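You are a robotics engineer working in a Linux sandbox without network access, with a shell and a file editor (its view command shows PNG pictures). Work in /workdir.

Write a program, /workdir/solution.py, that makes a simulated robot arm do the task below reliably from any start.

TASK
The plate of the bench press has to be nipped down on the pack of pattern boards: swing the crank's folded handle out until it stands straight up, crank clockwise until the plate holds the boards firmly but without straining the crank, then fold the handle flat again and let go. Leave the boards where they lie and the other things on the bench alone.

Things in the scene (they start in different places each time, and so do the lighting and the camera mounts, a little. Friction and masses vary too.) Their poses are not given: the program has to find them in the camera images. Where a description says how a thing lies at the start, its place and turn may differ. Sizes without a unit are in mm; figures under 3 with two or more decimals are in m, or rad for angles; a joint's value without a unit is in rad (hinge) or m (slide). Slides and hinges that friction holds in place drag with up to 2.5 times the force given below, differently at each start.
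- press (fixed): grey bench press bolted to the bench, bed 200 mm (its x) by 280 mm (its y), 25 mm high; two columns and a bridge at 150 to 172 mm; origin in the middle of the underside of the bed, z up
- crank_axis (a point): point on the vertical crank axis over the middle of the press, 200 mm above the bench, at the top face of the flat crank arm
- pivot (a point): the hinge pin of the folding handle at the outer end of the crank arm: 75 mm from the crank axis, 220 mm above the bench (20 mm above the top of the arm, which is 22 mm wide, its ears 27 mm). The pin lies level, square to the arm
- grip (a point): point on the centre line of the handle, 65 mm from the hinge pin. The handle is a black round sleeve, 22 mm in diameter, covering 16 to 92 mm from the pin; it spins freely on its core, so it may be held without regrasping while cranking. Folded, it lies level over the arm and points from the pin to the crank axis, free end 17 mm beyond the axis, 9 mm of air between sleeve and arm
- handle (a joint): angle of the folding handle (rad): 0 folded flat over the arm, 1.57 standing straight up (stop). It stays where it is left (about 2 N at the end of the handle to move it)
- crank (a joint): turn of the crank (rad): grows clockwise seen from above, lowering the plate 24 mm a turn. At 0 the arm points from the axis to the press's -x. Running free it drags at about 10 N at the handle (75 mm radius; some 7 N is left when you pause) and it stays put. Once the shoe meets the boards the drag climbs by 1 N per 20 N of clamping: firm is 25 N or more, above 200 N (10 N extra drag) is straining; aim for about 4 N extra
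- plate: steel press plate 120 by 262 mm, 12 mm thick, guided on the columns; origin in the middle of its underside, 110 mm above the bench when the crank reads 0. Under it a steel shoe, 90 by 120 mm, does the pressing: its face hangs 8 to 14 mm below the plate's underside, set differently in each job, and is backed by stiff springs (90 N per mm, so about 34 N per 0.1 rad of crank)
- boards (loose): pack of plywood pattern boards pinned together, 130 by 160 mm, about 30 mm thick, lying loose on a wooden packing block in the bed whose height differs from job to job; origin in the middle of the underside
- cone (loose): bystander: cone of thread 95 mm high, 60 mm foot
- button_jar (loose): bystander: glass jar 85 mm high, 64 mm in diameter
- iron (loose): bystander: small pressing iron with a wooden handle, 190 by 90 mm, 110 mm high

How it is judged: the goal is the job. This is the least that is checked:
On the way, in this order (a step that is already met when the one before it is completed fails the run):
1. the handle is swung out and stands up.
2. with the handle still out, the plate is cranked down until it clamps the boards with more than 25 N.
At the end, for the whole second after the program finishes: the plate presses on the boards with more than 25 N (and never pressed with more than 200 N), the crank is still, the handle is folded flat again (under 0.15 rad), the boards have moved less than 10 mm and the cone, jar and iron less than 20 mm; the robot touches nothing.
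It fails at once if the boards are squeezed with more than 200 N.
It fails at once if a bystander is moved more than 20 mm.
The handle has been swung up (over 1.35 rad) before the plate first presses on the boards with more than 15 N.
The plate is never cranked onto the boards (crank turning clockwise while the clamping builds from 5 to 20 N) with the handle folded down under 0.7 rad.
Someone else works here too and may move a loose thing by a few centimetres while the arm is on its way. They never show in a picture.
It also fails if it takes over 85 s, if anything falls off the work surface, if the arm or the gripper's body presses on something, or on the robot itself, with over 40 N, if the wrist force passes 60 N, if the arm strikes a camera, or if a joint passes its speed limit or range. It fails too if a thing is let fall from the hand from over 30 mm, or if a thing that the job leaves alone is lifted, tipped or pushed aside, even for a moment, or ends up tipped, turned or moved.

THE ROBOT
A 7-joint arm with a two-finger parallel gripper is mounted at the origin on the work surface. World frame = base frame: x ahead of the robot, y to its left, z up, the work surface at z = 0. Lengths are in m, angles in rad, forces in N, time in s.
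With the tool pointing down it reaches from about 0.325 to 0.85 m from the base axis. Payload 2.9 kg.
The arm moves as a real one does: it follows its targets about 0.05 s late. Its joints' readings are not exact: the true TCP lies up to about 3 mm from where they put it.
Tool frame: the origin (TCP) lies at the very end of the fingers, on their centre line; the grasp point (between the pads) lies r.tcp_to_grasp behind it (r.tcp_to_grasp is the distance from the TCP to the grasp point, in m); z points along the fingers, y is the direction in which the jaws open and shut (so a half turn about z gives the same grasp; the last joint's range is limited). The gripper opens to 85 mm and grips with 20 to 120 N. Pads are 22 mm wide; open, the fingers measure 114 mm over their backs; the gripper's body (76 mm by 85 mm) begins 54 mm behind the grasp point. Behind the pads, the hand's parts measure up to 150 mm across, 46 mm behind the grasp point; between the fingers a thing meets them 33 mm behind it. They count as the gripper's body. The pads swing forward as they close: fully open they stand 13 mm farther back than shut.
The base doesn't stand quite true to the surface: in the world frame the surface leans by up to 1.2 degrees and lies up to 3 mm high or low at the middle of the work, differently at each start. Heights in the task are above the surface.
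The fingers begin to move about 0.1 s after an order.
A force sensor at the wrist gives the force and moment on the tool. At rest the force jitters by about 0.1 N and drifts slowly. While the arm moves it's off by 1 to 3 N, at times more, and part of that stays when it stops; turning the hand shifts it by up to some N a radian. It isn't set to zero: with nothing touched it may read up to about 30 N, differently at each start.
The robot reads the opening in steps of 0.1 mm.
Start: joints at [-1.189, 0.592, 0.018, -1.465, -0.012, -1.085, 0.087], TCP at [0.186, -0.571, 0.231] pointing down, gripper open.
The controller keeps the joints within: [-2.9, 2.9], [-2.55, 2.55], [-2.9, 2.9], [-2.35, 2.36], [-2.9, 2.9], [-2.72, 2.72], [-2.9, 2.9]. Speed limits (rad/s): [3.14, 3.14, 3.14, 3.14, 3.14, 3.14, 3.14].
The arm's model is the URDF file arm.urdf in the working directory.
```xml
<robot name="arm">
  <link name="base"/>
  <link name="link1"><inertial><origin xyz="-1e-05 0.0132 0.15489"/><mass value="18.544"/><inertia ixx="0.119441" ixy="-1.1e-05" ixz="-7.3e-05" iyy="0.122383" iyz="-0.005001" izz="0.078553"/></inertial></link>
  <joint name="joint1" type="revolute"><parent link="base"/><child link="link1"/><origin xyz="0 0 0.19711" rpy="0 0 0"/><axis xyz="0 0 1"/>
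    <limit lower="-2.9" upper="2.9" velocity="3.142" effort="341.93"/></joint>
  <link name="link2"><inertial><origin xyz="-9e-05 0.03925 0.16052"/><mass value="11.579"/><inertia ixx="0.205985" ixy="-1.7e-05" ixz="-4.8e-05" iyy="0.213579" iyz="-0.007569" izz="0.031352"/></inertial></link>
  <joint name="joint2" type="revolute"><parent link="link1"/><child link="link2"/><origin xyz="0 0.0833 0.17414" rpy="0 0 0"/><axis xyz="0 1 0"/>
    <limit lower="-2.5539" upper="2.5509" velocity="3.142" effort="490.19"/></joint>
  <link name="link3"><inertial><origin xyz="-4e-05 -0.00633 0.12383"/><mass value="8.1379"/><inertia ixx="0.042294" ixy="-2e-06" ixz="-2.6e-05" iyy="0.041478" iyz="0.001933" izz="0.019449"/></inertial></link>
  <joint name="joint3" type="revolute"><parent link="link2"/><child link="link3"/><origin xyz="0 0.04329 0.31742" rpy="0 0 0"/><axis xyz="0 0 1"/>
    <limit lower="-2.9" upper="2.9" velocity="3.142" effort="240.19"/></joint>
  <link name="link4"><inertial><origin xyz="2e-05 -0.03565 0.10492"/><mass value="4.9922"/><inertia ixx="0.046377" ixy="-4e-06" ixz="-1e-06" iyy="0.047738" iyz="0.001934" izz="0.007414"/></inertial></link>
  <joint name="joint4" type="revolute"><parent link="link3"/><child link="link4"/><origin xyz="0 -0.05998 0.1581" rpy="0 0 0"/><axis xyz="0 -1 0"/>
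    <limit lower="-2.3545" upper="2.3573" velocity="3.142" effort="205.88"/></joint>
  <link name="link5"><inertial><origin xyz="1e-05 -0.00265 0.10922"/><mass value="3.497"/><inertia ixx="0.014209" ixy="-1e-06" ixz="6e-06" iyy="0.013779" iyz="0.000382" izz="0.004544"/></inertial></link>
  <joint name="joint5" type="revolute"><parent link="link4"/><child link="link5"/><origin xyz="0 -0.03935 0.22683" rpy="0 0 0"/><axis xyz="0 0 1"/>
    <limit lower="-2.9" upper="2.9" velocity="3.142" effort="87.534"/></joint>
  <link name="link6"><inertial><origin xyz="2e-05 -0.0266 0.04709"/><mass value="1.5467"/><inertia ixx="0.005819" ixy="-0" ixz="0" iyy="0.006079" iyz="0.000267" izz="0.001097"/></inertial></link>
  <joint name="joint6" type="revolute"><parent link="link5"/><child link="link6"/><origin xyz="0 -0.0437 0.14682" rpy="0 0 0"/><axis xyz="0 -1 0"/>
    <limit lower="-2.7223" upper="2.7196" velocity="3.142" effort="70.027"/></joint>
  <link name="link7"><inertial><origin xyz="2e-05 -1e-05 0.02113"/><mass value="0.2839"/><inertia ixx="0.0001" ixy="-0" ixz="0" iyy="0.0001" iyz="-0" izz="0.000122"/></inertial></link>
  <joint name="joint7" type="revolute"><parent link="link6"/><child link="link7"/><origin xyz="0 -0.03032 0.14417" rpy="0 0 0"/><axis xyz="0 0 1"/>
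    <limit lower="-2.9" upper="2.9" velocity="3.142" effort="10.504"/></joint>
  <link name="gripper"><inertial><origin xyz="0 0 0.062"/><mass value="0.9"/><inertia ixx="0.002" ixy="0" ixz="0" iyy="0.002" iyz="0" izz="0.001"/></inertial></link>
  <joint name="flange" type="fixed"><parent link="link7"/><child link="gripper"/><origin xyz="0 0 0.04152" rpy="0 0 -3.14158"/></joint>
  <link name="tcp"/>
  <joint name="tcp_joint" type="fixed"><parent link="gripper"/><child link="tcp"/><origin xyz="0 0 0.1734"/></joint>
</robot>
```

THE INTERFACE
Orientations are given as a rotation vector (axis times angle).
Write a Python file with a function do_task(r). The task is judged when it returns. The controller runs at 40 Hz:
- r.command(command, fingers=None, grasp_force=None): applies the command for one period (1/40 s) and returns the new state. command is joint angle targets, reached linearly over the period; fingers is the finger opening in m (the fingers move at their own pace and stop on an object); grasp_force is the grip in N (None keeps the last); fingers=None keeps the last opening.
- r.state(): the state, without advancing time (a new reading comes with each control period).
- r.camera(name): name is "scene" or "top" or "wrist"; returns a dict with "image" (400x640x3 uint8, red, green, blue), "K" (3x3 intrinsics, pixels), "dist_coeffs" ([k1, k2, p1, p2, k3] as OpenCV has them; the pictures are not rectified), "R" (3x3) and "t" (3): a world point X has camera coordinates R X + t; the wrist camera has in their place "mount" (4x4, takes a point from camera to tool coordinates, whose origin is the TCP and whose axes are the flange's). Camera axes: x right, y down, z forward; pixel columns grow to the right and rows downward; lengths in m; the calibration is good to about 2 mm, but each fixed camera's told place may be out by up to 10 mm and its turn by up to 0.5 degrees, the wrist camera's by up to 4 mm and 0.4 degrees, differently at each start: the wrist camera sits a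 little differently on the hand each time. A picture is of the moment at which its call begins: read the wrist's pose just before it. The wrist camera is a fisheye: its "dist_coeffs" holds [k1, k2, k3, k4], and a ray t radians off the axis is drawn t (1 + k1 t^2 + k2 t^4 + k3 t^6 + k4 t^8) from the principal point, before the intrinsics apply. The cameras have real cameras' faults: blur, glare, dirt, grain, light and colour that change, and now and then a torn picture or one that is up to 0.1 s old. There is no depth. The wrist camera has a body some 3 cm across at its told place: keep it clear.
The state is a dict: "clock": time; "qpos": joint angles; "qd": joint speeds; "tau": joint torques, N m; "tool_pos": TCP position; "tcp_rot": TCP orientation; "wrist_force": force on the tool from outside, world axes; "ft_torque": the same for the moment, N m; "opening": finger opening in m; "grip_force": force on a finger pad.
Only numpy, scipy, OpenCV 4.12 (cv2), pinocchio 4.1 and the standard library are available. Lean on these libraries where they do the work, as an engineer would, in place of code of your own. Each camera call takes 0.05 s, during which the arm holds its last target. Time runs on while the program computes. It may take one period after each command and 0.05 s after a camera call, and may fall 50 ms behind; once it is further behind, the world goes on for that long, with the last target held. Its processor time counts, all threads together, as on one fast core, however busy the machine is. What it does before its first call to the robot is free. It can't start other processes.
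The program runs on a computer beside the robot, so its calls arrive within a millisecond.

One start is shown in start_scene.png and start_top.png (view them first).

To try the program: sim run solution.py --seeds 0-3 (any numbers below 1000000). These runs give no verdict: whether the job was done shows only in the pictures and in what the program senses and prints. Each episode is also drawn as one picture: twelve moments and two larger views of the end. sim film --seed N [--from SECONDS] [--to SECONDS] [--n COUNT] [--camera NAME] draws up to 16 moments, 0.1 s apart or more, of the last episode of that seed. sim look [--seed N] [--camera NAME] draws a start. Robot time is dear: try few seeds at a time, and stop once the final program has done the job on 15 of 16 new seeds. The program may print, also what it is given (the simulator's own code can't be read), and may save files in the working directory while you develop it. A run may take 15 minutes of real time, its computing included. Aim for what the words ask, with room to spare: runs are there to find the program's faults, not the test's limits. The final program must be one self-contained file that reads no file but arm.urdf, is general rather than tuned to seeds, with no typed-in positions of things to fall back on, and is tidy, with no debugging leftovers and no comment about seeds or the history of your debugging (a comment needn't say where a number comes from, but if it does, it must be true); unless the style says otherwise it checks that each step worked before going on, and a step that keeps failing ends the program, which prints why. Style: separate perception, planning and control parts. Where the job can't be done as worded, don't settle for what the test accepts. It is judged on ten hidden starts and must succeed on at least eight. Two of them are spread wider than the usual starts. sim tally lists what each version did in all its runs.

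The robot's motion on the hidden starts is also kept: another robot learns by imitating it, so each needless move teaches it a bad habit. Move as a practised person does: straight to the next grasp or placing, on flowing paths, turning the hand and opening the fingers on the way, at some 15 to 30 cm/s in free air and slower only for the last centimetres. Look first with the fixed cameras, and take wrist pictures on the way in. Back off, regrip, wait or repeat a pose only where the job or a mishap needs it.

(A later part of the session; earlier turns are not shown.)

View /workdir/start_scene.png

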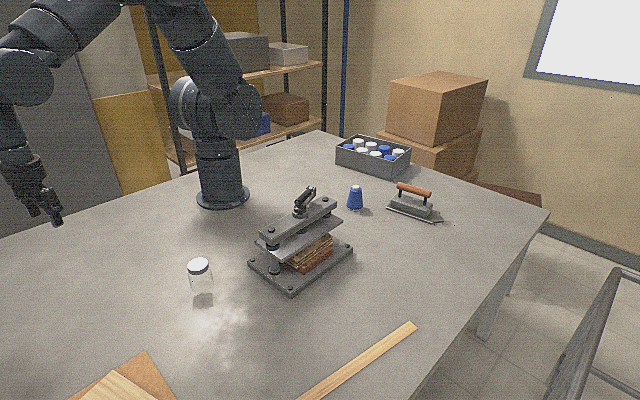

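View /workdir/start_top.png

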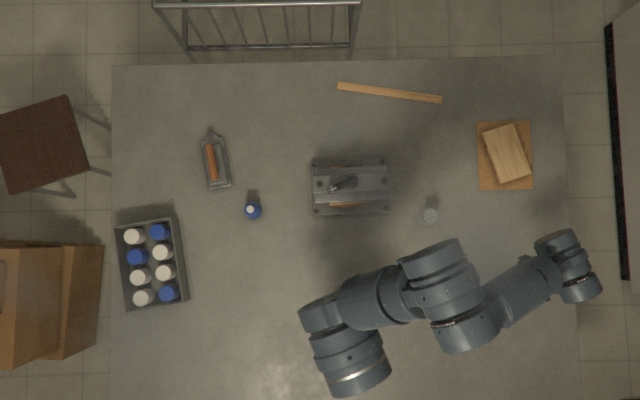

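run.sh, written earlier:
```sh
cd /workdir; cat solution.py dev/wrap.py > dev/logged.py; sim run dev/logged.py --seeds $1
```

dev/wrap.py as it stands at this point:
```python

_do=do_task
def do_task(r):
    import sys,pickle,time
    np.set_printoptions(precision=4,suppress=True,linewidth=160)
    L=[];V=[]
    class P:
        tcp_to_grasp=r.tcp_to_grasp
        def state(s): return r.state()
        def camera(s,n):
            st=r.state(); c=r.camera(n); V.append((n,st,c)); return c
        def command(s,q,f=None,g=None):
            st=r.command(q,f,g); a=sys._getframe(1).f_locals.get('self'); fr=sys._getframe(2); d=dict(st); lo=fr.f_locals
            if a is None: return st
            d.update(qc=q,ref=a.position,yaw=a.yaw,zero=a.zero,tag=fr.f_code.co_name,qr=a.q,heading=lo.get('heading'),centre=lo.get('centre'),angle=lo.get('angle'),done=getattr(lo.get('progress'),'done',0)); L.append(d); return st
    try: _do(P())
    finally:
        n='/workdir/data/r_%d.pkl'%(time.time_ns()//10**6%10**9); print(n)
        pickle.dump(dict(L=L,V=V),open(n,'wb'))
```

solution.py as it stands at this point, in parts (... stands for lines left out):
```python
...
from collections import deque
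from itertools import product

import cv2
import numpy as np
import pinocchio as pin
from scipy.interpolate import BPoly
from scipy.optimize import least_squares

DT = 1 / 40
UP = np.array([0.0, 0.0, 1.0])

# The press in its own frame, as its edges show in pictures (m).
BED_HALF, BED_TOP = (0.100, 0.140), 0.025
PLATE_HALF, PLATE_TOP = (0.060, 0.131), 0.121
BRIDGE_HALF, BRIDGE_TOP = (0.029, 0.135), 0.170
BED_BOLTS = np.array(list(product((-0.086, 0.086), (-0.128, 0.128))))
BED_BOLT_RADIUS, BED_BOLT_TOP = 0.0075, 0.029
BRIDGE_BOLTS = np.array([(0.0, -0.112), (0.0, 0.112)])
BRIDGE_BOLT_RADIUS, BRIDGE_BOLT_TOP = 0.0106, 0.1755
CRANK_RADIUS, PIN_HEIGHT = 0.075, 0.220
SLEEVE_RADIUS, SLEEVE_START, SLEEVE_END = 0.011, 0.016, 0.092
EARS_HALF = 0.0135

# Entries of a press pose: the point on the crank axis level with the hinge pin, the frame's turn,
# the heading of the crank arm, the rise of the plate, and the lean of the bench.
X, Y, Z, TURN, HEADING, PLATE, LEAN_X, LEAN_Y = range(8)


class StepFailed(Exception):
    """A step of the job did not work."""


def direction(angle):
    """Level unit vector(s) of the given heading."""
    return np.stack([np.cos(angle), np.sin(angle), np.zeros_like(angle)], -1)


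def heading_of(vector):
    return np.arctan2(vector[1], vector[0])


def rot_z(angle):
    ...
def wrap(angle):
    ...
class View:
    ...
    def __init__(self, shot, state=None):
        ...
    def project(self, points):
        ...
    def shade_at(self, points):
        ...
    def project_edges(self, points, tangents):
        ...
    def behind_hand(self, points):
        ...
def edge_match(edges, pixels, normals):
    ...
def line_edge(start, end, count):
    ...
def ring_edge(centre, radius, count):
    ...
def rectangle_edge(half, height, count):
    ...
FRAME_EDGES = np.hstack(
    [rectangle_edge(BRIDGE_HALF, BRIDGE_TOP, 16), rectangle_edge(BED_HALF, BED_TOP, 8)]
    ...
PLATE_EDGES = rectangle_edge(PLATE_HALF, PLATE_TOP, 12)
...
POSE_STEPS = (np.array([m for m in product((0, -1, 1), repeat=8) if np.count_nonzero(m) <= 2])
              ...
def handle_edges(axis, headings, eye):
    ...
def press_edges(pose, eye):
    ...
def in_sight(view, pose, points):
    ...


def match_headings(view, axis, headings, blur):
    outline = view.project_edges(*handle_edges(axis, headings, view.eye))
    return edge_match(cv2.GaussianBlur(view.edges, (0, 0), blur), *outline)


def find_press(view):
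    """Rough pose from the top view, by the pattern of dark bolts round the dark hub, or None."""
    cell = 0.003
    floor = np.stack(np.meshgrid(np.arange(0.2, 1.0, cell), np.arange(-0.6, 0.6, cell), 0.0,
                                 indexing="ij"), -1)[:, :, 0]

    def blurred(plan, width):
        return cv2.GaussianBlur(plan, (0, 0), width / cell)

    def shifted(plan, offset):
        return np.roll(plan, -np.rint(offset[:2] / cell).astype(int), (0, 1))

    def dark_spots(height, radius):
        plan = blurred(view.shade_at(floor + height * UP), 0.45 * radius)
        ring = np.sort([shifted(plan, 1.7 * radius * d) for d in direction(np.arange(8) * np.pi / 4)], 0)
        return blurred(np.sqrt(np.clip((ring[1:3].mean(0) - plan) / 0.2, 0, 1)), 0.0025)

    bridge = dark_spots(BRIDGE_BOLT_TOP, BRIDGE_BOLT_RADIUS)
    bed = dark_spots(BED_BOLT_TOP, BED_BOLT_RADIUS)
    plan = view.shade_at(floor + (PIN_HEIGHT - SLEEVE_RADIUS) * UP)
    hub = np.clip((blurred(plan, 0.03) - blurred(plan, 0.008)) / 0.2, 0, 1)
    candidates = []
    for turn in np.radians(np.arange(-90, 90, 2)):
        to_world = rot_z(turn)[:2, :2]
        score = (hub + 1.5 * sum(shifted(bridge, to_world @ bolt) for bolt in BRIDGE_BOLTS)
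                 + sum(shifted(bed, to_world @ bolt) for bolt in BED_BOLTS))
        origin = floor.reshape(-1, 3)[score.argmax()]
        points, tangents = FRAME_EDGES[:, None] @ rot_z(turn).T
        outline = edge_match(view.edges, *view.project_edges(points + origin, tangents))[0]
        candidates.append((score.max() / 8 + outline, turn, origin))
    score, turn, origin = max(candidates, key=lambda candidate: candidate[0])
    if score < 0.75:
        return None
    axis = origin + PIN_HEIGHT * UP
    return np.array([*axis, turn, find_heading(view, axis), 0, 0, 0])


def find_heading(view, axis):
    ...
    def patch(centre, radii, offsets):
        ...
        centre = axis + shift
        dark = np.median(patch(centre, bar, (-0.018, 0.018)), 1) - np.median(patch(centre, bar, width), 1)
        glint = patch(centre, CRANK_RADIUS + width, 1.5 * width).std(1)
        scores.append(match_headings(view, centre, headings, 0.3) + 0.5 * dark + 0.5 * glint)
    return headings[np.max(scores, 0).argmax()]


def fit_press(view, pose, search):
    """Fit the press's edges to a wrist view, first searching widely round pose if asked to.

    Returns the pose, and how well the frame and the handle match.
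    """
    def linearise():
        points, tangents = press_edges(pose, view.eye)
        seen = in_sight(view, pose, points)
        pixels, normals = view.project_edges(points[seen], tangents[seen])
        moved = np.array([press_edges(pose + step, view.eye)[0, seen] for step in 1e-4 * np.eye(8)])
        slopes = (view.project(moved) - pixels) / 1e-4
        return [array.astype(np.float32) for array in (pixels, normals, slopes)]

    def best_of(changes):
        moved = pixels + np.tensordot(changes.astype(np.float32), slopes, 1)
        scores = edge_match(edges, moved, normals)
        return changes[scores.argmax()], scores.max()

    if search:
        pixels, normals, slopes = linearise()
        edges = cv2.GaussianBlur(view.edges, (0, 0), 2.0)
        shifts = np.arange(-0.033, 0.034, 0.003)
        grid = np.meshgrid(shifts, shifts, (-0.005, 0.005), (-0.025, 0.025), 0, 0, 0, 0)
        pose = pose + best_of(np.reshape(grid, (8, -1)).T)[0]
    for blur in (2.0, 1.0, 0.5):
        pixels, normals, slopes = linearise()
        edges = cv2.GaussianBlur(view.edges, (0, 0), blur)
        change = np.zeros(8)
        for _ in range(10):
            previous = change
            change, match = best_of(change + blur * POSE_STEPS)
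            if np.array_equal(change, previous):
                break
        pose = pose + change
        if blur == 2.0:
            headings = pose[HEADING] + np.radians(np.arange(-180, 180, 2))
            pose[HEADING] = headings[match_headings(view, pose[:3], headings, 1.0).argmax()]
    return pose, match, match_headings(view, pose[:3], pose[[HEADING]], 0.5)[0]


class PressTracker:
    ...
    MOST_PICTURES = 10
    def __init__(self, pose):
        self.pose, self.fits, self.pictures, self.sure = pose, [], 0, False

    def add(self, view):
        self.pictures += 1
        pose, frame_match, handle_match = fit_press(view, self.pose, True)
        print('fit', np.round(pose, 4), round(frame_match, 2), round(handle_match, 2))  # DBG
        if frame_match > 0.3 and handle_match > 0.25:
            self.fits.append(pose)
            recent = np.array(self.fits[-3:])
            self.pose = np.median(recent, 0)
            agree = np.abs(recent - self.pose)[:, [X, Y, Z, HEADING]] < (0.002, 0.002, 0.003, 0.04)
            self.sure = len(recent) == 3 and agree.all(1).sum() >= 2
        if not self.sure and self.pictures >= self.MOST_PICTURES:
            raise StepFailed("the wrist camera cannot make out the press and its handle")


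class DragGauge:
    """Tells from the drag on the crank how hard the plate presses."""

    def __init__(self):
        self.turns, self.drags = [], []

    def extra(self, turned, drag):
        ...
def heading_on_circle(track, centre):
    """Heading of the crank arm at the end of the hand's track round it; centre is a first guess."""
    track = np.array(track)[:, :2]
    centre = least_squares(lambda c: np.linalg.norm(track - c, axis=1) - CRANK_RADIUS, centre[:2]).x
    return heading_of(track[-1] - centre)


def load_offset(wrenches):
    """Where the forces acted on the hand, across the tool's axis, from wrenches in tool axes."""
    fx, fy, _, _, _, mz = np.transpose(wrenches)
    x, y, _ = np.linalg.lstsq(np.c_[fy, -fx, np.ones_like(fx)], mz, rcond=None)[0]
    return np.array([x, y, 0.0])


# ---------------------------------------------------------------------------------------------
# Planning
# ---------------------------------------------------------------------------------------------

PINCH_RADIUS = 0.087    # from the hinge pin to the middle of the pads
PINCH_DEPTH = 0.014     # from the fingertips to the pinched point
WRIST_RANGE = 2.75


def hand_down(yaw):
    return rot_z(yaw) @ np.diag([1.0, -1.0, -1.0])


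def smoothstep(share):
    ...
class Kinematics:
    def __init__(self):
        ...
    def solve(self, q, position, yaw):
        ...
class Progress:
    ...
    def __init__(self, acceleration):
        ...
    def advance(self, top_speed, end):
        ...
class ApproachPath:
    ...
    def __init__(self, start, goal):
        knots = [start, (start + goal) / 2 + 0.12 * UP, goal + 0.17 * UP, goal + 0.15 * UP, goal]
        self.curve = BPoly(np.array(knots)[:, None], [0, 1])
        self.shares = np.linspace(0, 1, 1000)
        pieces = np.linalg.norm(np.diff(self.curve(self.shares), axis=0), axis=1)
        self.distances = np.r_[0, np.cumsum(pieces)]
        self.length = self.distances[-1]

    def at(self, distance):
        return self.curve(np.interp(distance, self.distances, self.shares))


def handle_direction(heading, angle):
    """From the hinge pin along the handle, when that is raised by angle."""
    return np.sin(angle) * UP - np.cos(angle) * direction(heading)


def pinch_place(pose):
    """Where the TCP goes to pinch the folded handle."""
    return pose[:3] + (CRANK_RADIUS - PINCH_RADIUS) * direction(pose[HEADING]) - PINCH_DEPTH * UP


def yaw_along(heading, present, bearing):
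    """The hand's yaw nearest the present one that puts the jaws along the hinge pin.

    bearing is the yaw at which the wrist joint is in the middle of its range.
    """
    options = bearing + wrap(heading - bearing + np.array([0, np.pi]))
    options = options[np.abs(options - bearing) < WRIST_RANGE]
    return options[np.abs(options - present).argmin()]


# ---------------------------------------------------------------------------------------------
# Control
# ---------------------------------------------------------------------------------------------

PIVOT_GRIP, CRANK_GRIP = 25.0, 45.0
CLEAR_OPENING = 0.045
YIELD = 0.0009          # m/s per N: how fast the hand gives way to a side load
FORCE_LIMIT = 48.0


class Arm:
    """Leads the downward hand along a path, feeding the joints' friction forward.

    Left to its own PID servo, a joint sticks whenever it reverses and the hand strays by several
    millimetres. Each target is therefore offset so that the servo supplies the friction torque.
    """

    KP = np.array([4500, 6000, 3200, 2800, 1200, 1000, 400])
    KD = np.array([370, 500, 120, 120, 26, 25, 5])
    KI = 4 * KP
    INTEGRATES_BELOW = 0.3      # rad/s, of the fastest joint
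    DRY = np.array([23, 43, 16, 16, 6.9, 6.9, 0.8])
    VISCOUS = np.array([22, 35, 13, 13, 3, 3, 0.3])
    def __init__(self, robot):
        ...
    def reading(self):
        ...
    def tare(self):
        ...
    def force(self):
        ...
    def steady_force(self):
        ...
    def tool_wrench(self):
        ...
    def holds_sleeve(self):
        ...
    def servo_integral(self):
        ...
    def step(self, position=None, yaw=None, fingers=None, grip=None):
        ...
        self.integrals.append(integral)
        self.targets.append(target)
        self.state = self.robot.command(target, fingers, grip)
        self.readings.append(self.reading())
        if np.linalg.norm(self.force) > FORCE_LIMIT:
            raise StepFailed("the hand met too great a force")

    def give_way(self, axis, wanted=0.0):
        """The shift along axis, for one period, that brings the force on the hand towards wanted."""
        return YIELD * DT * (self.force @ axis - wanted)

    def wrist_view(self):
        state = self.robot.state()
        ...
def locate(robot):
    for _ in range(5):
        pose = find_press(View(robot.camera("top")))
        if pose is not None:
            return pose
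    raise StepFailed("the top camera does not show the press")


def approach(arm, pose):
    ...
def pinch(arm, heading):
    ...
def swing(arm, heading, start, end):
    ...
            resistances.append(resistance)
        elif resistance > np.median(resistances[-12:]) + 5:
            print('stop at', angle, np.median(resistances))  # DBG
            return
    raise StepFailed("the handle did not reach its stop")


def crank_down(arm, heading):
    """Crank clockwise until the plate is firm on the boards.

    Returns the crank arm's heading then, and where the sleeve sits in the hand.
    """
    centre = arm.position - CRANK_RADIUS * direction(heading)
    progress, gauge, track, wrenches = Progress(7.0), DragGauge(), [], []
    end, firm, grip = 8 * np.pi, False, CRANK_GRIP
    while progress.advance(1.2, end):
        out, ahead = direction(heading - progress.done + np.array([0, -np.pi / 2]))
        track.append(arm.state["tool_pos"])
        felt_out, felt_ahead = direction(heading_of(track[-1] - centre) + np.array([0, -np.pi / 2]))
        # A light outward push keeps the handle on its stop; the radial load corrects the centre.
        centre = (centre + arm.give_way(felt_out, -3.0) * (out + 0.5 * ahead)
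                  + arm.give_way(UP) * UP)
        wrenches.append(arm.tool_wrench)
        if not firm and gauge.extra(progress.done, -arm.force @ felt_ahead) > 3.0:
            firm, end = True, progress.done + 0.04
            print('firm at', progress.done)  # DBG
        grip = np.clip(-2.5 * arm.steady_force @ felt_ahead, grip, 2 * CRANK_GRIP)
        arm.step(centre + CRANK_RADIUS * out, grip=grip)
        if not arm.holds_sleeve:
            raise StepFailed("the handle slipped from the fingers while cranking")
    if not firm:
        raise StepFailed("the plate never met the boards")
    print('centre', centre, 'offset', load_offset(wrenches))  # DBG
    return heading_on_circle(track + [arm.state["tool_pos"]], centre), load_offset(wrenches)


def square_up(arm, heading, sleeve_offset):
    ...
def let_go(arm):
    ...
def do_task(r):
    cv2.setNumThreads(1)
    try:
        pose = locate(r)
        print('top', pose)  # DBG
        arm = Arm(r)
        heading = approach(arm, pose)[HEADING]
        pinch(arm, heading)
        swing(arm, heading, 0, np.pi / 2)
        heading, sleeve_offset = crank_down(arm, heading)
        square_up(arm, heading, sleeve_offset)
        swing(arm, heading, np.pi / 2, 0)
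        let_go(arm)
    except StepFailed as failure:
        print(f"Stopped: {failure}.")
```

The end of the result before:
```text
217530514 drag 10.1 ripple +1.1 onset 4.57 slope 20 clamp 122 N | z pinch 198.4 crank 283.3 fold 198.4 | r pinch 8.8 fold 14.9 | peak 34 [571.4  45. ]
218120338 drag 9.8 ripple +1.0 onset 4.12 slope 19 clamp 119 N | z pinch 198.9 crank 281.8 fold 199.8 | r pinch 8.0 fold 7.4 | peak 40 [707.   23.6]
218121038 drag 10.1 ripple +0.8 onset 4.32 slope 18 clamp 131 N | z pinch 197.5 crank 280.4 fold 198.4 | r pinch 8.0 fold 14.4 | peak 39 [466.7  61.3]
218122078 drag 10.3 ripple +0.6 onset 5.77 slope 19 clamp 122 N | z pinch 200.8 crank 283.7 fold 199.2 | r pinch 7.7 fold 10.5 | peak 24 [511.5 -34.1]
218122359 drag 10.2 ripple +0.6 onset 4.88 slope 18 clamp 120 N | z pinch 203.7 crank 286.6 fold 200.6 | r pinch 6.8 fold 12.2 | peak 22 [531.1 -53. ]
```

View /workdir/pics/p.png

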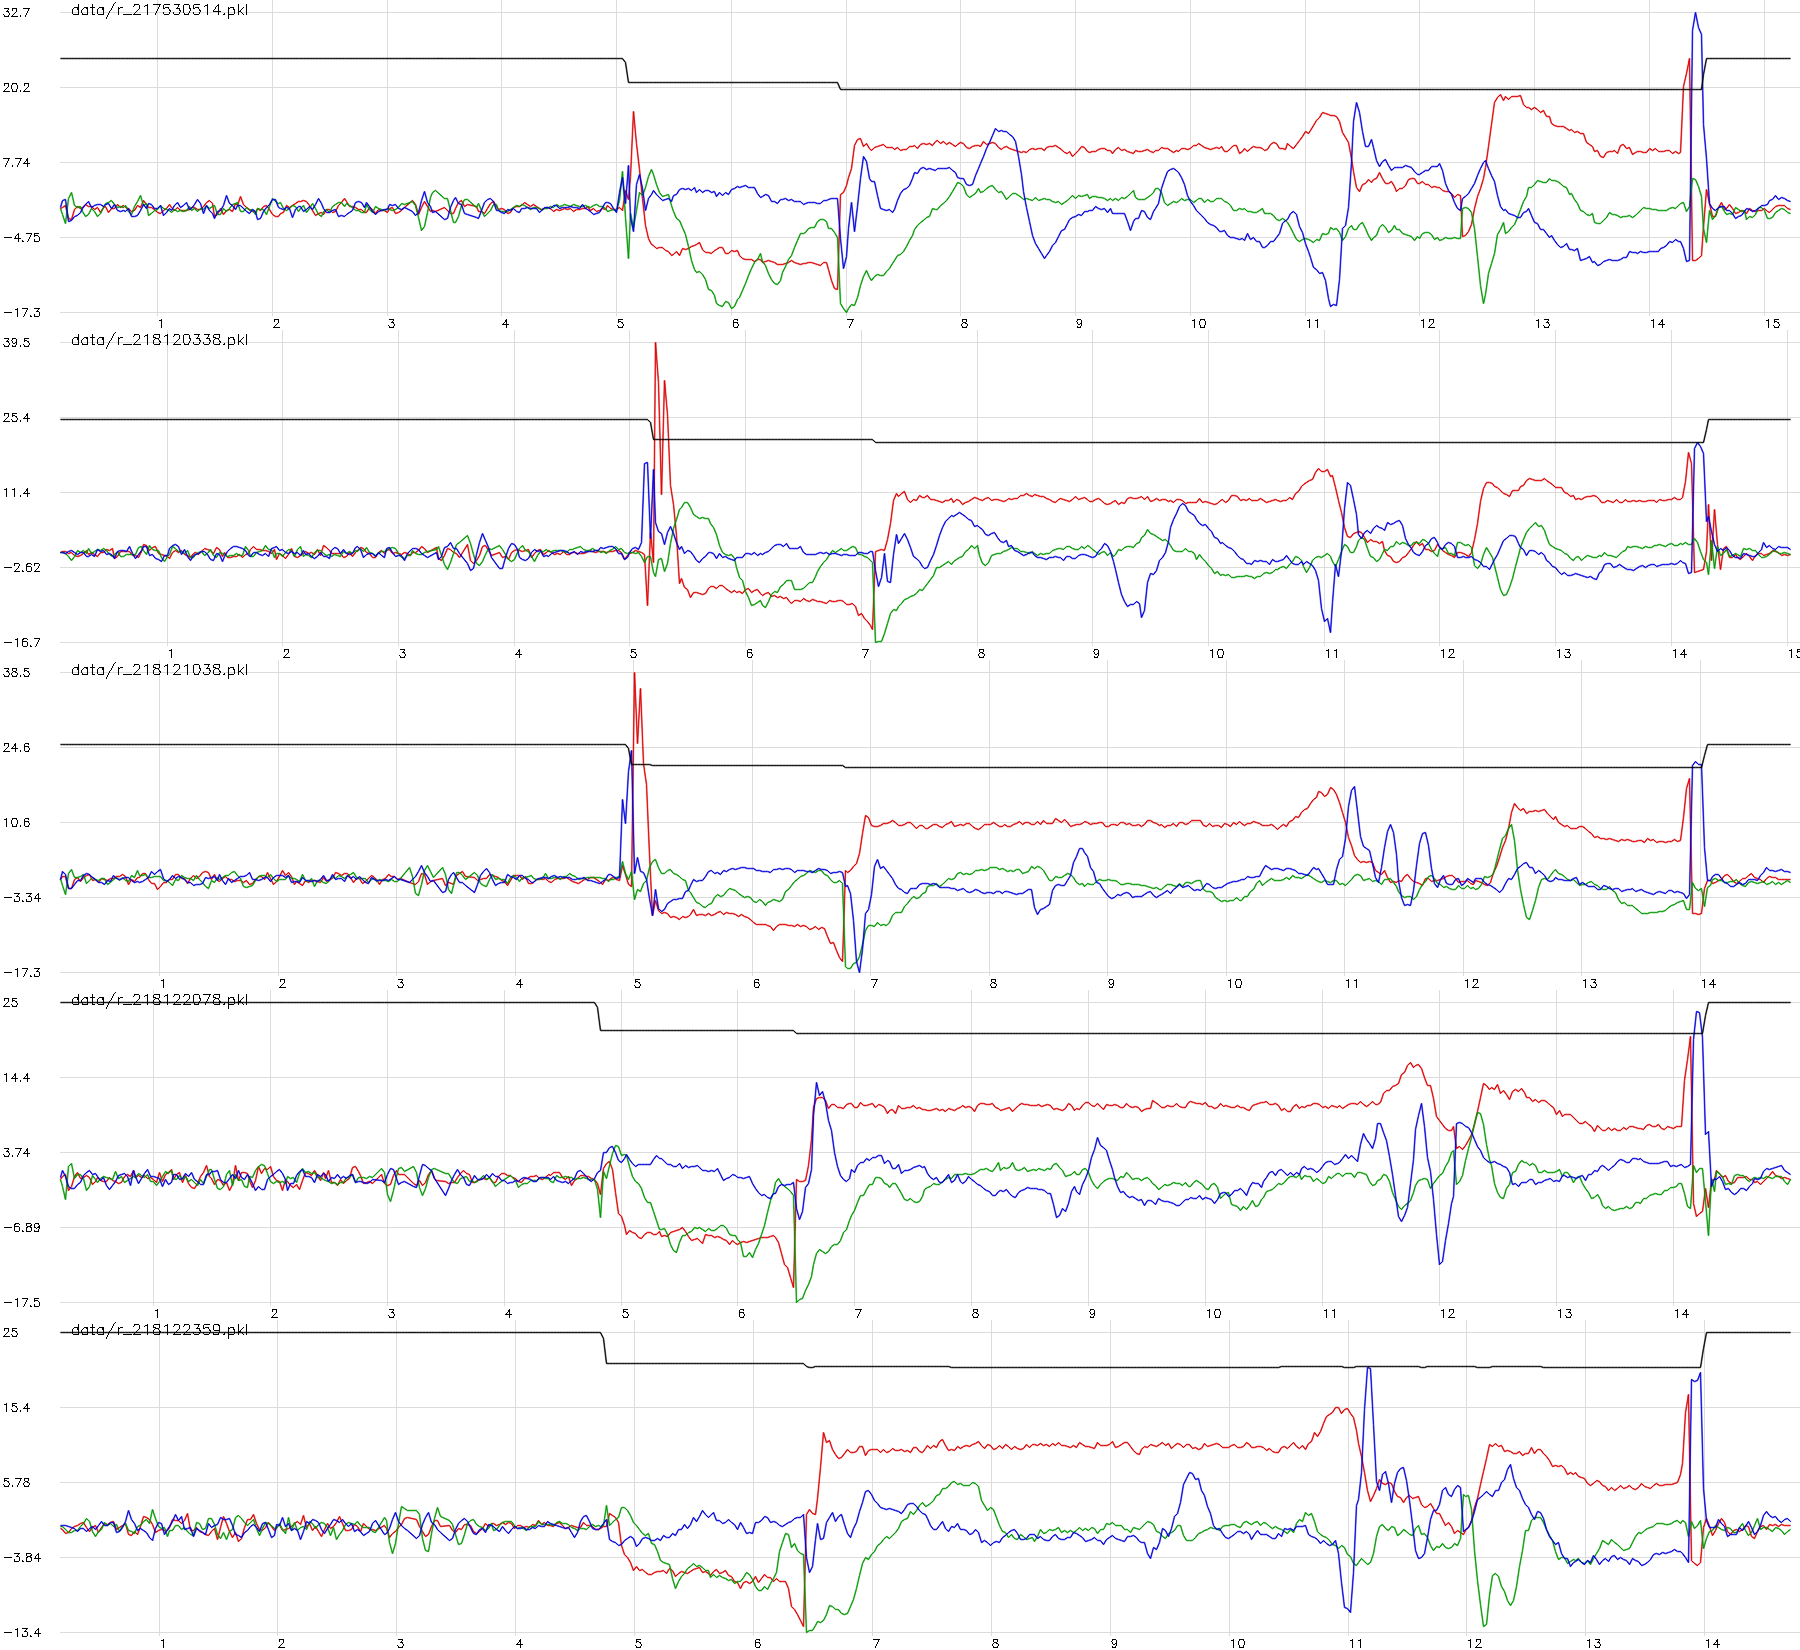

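```bash
cd /workdir; cat > dev/t3.py <<'E'
import pickle,glob,numpy as np
np.set_printoptions(precision=1,suppress=True,linewidth=170)
src=open('solution.py').read()
D=[pickle.load(open(f,'rb')) for f in sorted(glob.glob('data/r_*'))]
for name,reps in dict(now=[],
  small=[("(0.029, 0.135), 0.170","(0.0285, 0.1325), 0.171"),("0.112","0.110"),("0.0106, 0.1755","0.0104, 0.177"),("0.086","0.085"),("0.128","0.126")],
  small2=[("(0.029, 0.135), 0.170","(0.0285, 0.1325), 0.171"),("0.112","0.110"),("0.0106, 0.1755","0.0104, 0.177"),("0.086","0.085"),("0.128","0.125"),("0.0075, 0.029","0.0078, 0.030")]).items():
    s=src
    for a,b in reps: assert a in s; s=s.replace(a,b)
    G={};exec(s,G);print(name);A=[]
    for d in D:
        p0=G['find_press'](G['View'](d['V'][0][2]))
        o=np.array([np.hstack(G['fit_press'](G['View'](c,st),p0,True)) for n,st,c in d['V'] if n=='wrist'])
        C=[x for x in d['L'] if x['tag']=='crank_down'];p=np.array([x['tool_pos'][:2] for x in C])
        c=G['least_squares'](lambda c:np.linalg.norm(p-c,axis=1)-.075,p.mean(0)).x
        R=G['pin'].exp3(C[0]['tcp_rot']);off=R@G['load_offset']([((np.r_[x['wrist_force'],x['ft_torque']]-x['zero']).reshape(2,3)@G['pin'].exp3(x['tcp_rot'])).ravel() for x in C])
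        m=o.mean(0);pl=-24*G['wrap'](m[3]+np.pi-m[4])/2/np.pi
        print(' z',o[:,2]*1e3,'xy err tool',(np.r_[m[:2]-c-off[:2],0]@R)[:2]*1e3,'plate err',o[:,5]*1e3-pl,'match',o[:,8]*100);A.append(m)
    print(np.mean(A,0)[[2,8]]*1e3)
E
python3 dev/t3.py
```

```text
now
 z [212.2 214.2 211.8] xy err tool [-0.4 -3.6] plate err [1.9 3.4 2.4] match [64.7 66.7 72.1]
 z [211.  210.2 211.8] xy err tool [-2.5 -0.5] plate err [-0.5  2.  -1. ] match [62.3 59.8 64.5]
 z [212.6 211.  208.6] xy err tool [0.1 0.8] plate err [-5.5 -1.5 -3.5] match [69.2 70.9 74.3]
 z [214.6 215.  215.4] xy err tool [-2.6 -3.1] plate err [ 1.6 -0.4  2.1] match [65.9 66.2 68.3]
 z [217.8 218.2 220.2] xy err tool [-1.3 -0.9] plate err [1.4 0.4 0.4] match [63.1 57.9 61.6]
[213.6 658.4]
small
 z [217.  218.6 215. ] xy err tool [ 1.3 -3.7] plate err [-0.6  0.4  0.4] match [63.6 65.9 71.4]
 z [214.6 213.8 215. ] xy err tool [-0.7 -0.5] plate err [-1.5 -0.5 -2.5] match [60.8 58.9 62.3]
 z [215.8 214.2 211.4] xy err tool [1.9 0.9] plate err [-9.  -6.5 -7.5] match [70.  71.8 74.3]
 z [218.6 219.  219. ] xy err tool [-0.5 -3.3] plate err [ 1.6 -3.9 -3.9] match [64.1 64.7 66.6]
 z [221.8 221.8 223.4] xy err tool [ 0.1 -0.5] plate err [-2.1 -1.6 -2.1] match [60.6 57.2 60.8]
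[217.3 648.8]
small2
 z [217.4 219.  215. ] xy err tool [ 1.4 -3.6] plate err [-1.6  0.4  0.9] match [63.9 65.9 71.4]
 z [214.6 213.8 215. ] xy err tool [-0.7 -0.3] plate err [-2.  -0.5 -2.5] match [60.8 58.9 62.3]
 z [215.8 214.2 211.8] xy err tool [2.  0.9] plate err [-9.  -6.5 -7.5] match [70.  71.9 74.3]
 z [218.6 219.  219. ] xy err tool [-0.5 -3.3] plate err [ 1.1 -3.9 -3.9] match [64.5 64.8 66.8]
 z [221.8 221.8 223.8] xy err tool [ 0.2 -0.5] plate err [-3.1 -1.6 -2.6] match [60.4 57.2 60.9]
[217.4 649.3]
```

```bash
cd /workdir; cp solution.py dev/v2.py; python3 - <<'E'
s=open('solution.py').read()
def rep(a,b):
    global s
    assert a in s,a
    s=s.replace(a,b)
for a,b in [("(0.029, 0.135), 0.170","(0.0285, 0.1325), 0.171"),("0.112","0.110"),("0.0106, 0.1755","0.0104, 0.177"),("0.086","0.085"),("0.128","0.126")]: rep(a,b)
rep("""PINCH_RADIUS = 0.087    # from the hinge pin to the middle of the pads
PINCH_DEPTH = 0.014     # from the fingertips to the pinched point
""","""PINCH_RADIUS = 0.085    # from the hinge pin to the middle of the pads
PINCH_DEPTH = 0.013     # from the fingertips to the pinched point
SWING_RADIUS = 0.083    # from the hinge pin to where the sleeve pivots between the pads
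""")
rep("""        knots = [start, (start + goal) / 2 + 0.12 * UP, goal + 0.17 * UP, goal + 0.15 * UP, goal]
""","""        rise = min(0.17, 0.5 * np.linalg.norm((goal - start)[:2])) * UP
        knots = [start, (start + goal) / 2 + 0.7 * rise, goal + rise, goal + 0.9 * rise, goal]
""")
a=s.index("def handle_direction"); b=s.index("def yaw_along")
s=s[:a]+'''class Handle:
    """Where the handle is believed to be: on the crank arm's heading, raised by angle."""

    def __init__(self, pose):
        # The camera's height reading is about as uncertain as the height of the bench itself.
        self.axis = np.array([pose[X], pose[Y], 0.6 * pose[Z] + 0.4 * PIN_HEIGHT])
        self.heading, self.angle = pose[HEADING], 0.0

    @property
    def along(self):
        return np.sin(self.angle) * UP - np.cos(self.angle) * direction(self.heading)

    @property
    def rising(self):
        return np.cos(self.angle) * UP + np.sin(self.angle) * direction(self.heading)

    @property
    def clockwise(self):
        return direction(self.heading - np.pi / 2)

    @property
    def pinch_place(self):
        hinge = self.axis + CRANK_RADIUS * direction(self.heading)
        return hinge + PINCH_RADIUS * self.along - PINCH_DEPTH * UP


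'''+s[b:]
a=s.index("class DragGauge"); b=s.index("# ----",s.index("def load_offset"))
s=s[:a]+'''class CrankGauge:
    """What the hand has felt while cranking, and what that tells about the press."""

    def __init__(self):
        self.headings, self.drags, self.track, self.wrenches = [], [], [], []

    def add(self, heading, drag, position, tool_wrench):
        self.headings.append(heading)
        self.drags.append(drag)
        self.track.append(position[:2])
        self.wrenches.append(tool_wrench)

    def extra_drag(self, count):
        """By how much the last count readings exceed the drag of the free-running crank."""
        turned, drags = self.headings[0] - np.array(self.headings), np.array(self.drags)
        free = (turned > max(0.15, turned[-1] - 2.0)) & (turned < turned[-1] - 0.25)
        if free.sum() < 5:
            return 0.0
        return np.median(drags[-count:]) - np.median(drags[free])

    def final_heading(self, axis):
        """Heading of the crank arm, from a circle near axis fitted to the hand's track."""
        track = np.array(self.track)
        fit = least_squares(lambda c: np.linalg.norm(track - c, axis=1) - CRANK_RADIUS, axis[:2])
        return heading_of(track[-1] - fit.x)

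    def sleeve_offset(self):
        """Where the sleeve stands in the hand, from the moments about the tool's axis."""
        fx, fy, _, _, _, mz = np.transpose(self.wrenches)
        x, y, _ = np.linalg.lstsq(np.c_[fy, -fx, np.ones_like(fx)], mz, rcond=None)[0]
        return np.clip([x, y, 0.0], -0.008, 0.008)


'''+s[b:]
rep('''    """A step of the job did not work."""
''','''    """A step of the job did not work."""


class Mishap(StepFailed):
    """A failure after which the step may be tried again."""
''')
rep('raise StepFailed("the wrist camera','raise Mishap("the wrist camera')
rep("def fit_press(view, pose, search):","def fit_press(view, pose):")
rep("first searching widely round pose if asked to.","coarse to fine, within some centimetres of pose.")
rep("how well the frame and the handle match","how well the whole press and the handle alone match")
rep("fit_press(view, self.pose, True)","fit_press(view, self.pose)")
s=s.replace("frame_match","press_match")
a=s.index("    if search:\n"); b=s.index("    for blur in (2.0")
s=s[:a]+''.join(l[4:]+'\n' for l in s[a:b].splitlines()[1:])+s[b:]
a=s.index("PIVOT_GRIP, CRANK_GRIP"); b=s.index("class Arm:")
s=s[:a]+'''PIVOT_GRIP, CRANK_GRIP = 25.0, 45.0
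CLEAR_OPENING = 0.045
YIELD = np.diag([0.0009, 0.0009, 0.0005])   # m/s per N: how fast the hand gives way to a load
FORCE_LIMIT = 50.0
BRAKE_DRAG, FIRM_DRAG = 2.0, 3.0            # extra drag at which to brake, and the least to end on
TRIES = 3


'''+s[b:]
a=s.index("    def give_way")
s=s[:a]+'''    def give_way(self, *axes, wanted=0.0):
        """The shift along axes, for one period, that brings the force on the hand towards wanted."""
        return sum((axis @ YIELD @ axis) * DT * (self.force @ axis - wanted) * axis for axis in axes)

    def glide(self, goal, speed):
        start, progress = self.position, Progress(0.6)
        length = np.linalg.norm(goal - start)
        while progress.advance(speed, length):
            self.step(start + (goal - start) * progress.done / length)

    def wrist_view(self):
        state = self.robot.state()
        return View(self.robot.camera("wrist"), state)


def attempt(step, recover):
    """Do step; after a mishap recover and do it again, a few times at most."""
    for _ in range(TRIES - 1):
        try:
            return step()
        except Mishap as mishap:
            print(f"Trying again: {mishap}.")
            recover()
    return step()


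def locate(robot):
    """Rough pose of the press, from the median of three top pictures."""
    for _ in range(TRIES):
        shots = [robot.camera("top") for _ in range(3)]
        a, b, c = (shot["image"] for shot in shots)
        pose = find_press(View({**shots[0], "image": np.clip(c, np.minimum(a, b), np.maximum(a, b))}))
        if pose is not None:
            return pose
    raise StepFailed("the top camera does not show the press")


def approach(arm, tracker):
    """Bring the fingers round the folded handle, refining its pose on the way down."""
    tracker.restart()
    first_goal, bearing = Handle(tracker.pose).pinch_place, heading_of(tracker.pose)
    path, travel = ApproachPath(arm.position, first_goal), Progress(0.45)
    start_yaw, first_yaw = arm.yaw, yaw_along(tracker.pose[HEADING], bearing - arm.q[6], bearing)
    correction, rate = np.zeros(4), np.zeros(4)
    next_picture, stop_short = 0.125, 0.05
    while True:
        left = path.length - travel.done
        if not tracker.sure and left < next_picture:
            tracker.add(arm.wrist_view())
            next_picture = max(left - 0.022, stop_short + 0.001)
        # What the pictures add to the goal and the yaw is blended in as by a damped spring.
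        handle = Handle(tracker.pose)
        error = np.r_[handle.pinch_place - first_goal,
                      yaw_along(handle.heading, first_yaw, bearing) - first_yaw] - correction
        rate = np.clip(rate + (36 * error - 11 * rate) * DT, -1.5, 1.5)
        correction += rate * DT
        if tracker.sure and (np.abs(error) < (0.005, 0.005, 0.005, 0.15)).all():
            stop_short = 0.0
        speed = np.interp(left, (0.01, 0.04, 0.125, 0.25), (0.05, 0.1, 0.1, 0.29))
        moving = travel.advance(speed, path.length - stop_short)
        turned = smoothstep(travel.done / (0.87 * path.length))
        arm.step(path.at(travel.done) + correction[:3],
                 start_yaw + turned * (first_yaw - start_yaw) + correction[3],
                 CLEAR_OPENING if tracker.sure else None, PIVOT_GRIP)
        if left > 0.04:
            arm.tare()
        elif np.linalg.norm(arm.steady_force) > 12:
            raise Mishap("the fingers met something on the way to the handle")
        elif not moving:
            return handle


def pinch(arm, handle):
    """Close on the sleeve, letting the hand centre itself on it. Returns the handle."""
    jaws = hand_down(arm.yaw)[:, 1]
    for _ in range(round(2.0 / DT)):
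        if arm.state["opening"] > CLEAR_OPENING - 0.005:
            arm.tare()
        arm.step(arm.position + arm.give_way(jaws), fingers=0.0, grip=PIVOT_GRIP)
        if arm.state["opening"] < SLEEVE_RADIUS:
            break
        if (arm.holds_sleeve and arm.state["grip_force"] > 0.6 * PIVOT_GRIP
                and abs(arm.steady_force @ jaws) < 5):
            return handle
    raise Mishap("the fingers did not close on the handle")


def swing(arm, handle, end):
    """Swing the pinched handle about its pin until it is felt to meet its stop near the angle end."""
    start, sense, arc = handle.angle, np.sign(end - np.pi / 4), abs(end - handle.angle)
    centre = arm.position - SWING_RADIUS * handle.along
    progress, resistances = Progress(3.5), deque([8.0], maxlen=12)
    while progress.advance(np.interp(arc - progress.done, (0.03, 0.33), (0.18, 1.3)), arc + 0.2):
        handle.angle = start + sense * progress.done
        centre = centre + arm.give_way(handle.along, handle.clockwise)
        arm.step(centre + SWING_RADIUS * handle.along)
        if not arm.holds_sleeve:
            raise Mishap("the handle slipped from the fingers as it swung")
        resistance = -sense * arm.steady_force @ handle.rising
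        if arc - progress.done > 0.12:
            resistances.append(resistance)
        elif resistance > np.median(resistances) + 5:
            return
    raise StepFailed("the handle did not reach its stop")


def crank_down(arm, handle, gauge):
    """Crank clockwise until the rise in drag shows that the plate is firm on the boards."""
    start, centre = handle.heading, arm.position - CRANK_RADIUS * direction(handle.heading)
    progress, grip, most = Progress(7.0), CRANK_GRIP, 8 * np.pi
    end = most
    while True:
        moving = progress.advance(1.2, end)
        handle.heading = start - progress.done
        # The hand trails its target, so forces are resolved where it really is.
        out = direction(heading_of(arm.state["tool_pos"] - centre))
        ahead = np.cross(out, UP)
        # A light outward push keeps the handle on its stop; other loads correct the circle.
        centre = centre + arm.give_way(out, wanted=-3.0) + arm.give_way(UP)
        grip = np.clip(-2.5 * arm.steady_force @ ahead, grip, 2 * CRANK_GRIP)
        arm.step(centre + CRANK_RADIUS * direction(handle.heading), grip=grip)
        if not arm.holds_sleeve:
            raise Mishap("the handle slipped from the fingers while cranking")
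        gauge.add(handle.heading, -arm.force @ ahead, arm.state["tool_pos"], arm.tool_wrench)
        if moving:
            if gauge.extra_drag(3) > BRAKE_DRAG:
                end = min(end, progress.done + 0.045)
        elif gauge.extra_drag(4) > FIRM_DRAG:
            handle.heading = gauge.final_heading(handle.axis)
            return
        elif end < most:
            end = most
        else:
            raise StepFailed("the plate never met the boards")


def square_up(arm, handle, sleeve_offset):
    """Turn the hand with the free-spinning sleeve until the jaws lie along the hinge pin."""
    start = arm.yaw
    turn = yaw_along(handle.heading, start, start + arm.q[6]) - start
    sleeve, progress = arm.position + hand_down(start) @ sleeve_offset, Progress(5.0)
    while progress.advance(1.6, abs(turn)):
        yaw = start + np.sign(turn) * progress.done
        sleeve = sleeve + arm.give_way(*np.eye(3))
        arm.step(sleeve - hand_down(yaw) @ sleeve_offset, yaw)
    if not arm.holds_sleeve:
        raise Mishap("the handle slipped from the fingers as the hand turned")


def release(arm):
    for _ in range(round(1.5 / DT)):
        arm.step(arm.position + arm.give_way(*np.eye(3)), fingers=CLEAR_OPENING)
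        if arm.state["opening"] > CLEAR_OPENING - 0.01:
            return
    raise StepFailed("the fingers did not open")


def withdraw(arm, height):
    release(arm)
    arm.glide(arm.position + height * UP, 0.2)


def regrip(arm, handle):
    """Take hold of the handle again, a little deeper, where it was left."""
    release(arm)
    arm.glide(handle.pinch_place - 0.004 * handle.along, 0.03)
    pinch(arm, handle)


def do_task(r):
    cv2.setNumThreads(1)
    try:
        tracker, gauge = PressTracker(locate(r)), CrankGauge()
        arm = Arm(r)
        handle = attempt(lambda: pinch(arm, approach(arm, tracker)), lambda: withdraw(arm, 0.13))
        for step in (lambda: swing(arm, handle, np.pi / 2),
                     lambda: crank_down(arm, handle, gauge),
                     lambda: square_up(arm, handle, gauge.sleeve_offset()),
                     lambda: swing(arm, handle, 0.0)):
            attempt(step, lambda: regrip(arm, handle))
        withdraw(arm, 0.07)
    except StepFailed as failure:
        print(f"Stopped: {failure}.")
    else:
        print(f"Done: plate nipped down to {gauge.extra_drag(3):.1f} N of extra drag, handle folded.")
'''
rep("""        self.pose, self.fits, self.pictures, self.sure = pose, [], 0, False
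""","""        self.pose = pose
        self.restart()

    def restart(self):
        self.fits, self.pictures, self.sure = [], 0, False
""")
s=''.join(l for l in s.splitlines(True) if '# DBG' not in l)
open('solution.py','w').write(s)
w=open('dev/wrap.py').read()
w=w.replace("heading=lo.get('heading')","heading=getattr(lo.get('handle'),'heading',None)").replace("angle=lo.get('angle')","angle=getattr(lo.get('handle'),'angle',None)")
w+='''
_fit=fit_press
def fit_press(v,p):
    o=_fit(v,p); print('fit',o[0][:5],round(o[1],2),round(o[2],2)); return o
_sq=square_up
def square_up(a,h,o):
    print('offset',o*1e3); return _sq(a,h,o)
_sw=swing
def swing(a,h,e):
    _sw(a,h,e); print('stop',round(h.angle,3))
'''
open('dev/wrap.py','w').write(w)
E
sh dev/run.sh 41-44; python3 dev/pm.py 4
```

View /workdir/pics/p.png

```text
seed 41: ran (18.2 s, 0.17 s of it while the program computed)
  peaks (forces smoothed over 0.04 s; joint_speed as a share of its limit): {'wrist_N': 19.67, 'joint_speed': 0.51}
  printed:
    fit [0.6662 0.1856 0.2218 0.1207 3.6828] 0.63 0.67
    fit [0.6656 0.1852 0.2204 0.1197 3.6863] 0.69 0.72
    fit [0.6651 0.1846 0.2197 0.1162 3.688 ] 0.71 0.76
    stop 1.628
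    offset [-2.8001  1.1126  0.    ]
    stop -0.13
    Done: plate nipped down to 3.6 N of extra drag, handle folded.
    /workdir/data/r_218731273.pkl
seed 42: ran (17.66 s, 0.08 s of it while the program computed)
  peaks (forces smoothed over 0.04 s; joint_speed as a share of its limit): {'wrist_N': 22.23, 'joint_speed': 0.51}
  printed:
    fit [ 0.6958 -0.0528  0.219   0.022   4.0038] 0.57 0.61
    fit [ 0.6954 -0.0522  0.2192  0.0225  4.0388] 0.56 0.65
    fit [ 0.6956 -0.0533  0.2197  0.0233  3.9933] 0.61 0.59
    stop 1.664
    offset [-1.5178  1.035   0.    ]
    stop -0.085
    Done: plate nipped down to 3.9 N of extra drag, handle folded.
    /workdir/data/r_218728461.pkl
seed 43: ran (16.82 s, 0.07 s of it while the program computed)
  peaks (forces smoothed over 0.04 s; joint_speed as a share of its limit): {'wrist_N': 20.39, 'joint_speed': 0.29}
  printed:
    fit [ 0.5852 -0.2076  0.2214  0.0962  4.5484] 0.62 0.71
    fit [ 0.5868 -0.2052  0.2172  0.1002  4.5554] 0.62 0.71
    fit [ 0.585  -0.2076  0.2199  0.0942  4.5414] 0.65 0.74
    stop 1.592
    offset [0.3973 0.3493 0.    ]
    stop -0.076
    Done: plate nipped down to 4.6 N of extra drag, handle folded.
    /workdir/data/r_218727828.pkl
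seed 44: ran (17.17 s, 0.05 s of it while the program computed)
  peaks (forces smoothed over 0.04 s; joint_speed as a share of its limit): {'wrist_N': 37.91, 'joint_speed': 0.51}
  printed:
    fit [ 0.4828 -0.1158  0.2214  0.6592  4.3391] 0.63 0.73
    fit [ 0.4818 -0.1156  0.2216  0.6627  4.3601] 0.61 0.68
    fit [ 0.4817 -0.1155  0.2225  0.6635  4.3601] 0.62 0.67
    stop 1.646
    offset [-0.4104 -0.3085  0.    ]
    stop -0.113
    Done: plate nipped down to 26.9 N of extra drag, handle folded.
    /workdir/data/r_218727456.pkl
seed 41 drawn, picture: /workdir/pics/film_13_41.png
seed 42 drawn, picture: /workdir/pics/film_13_42.png
seed 43 drawn, picture: /workdir/pics/film_13_43.png
seed 44 drawn, picture: /workdir/pics/film_13_44.png
4 run
```

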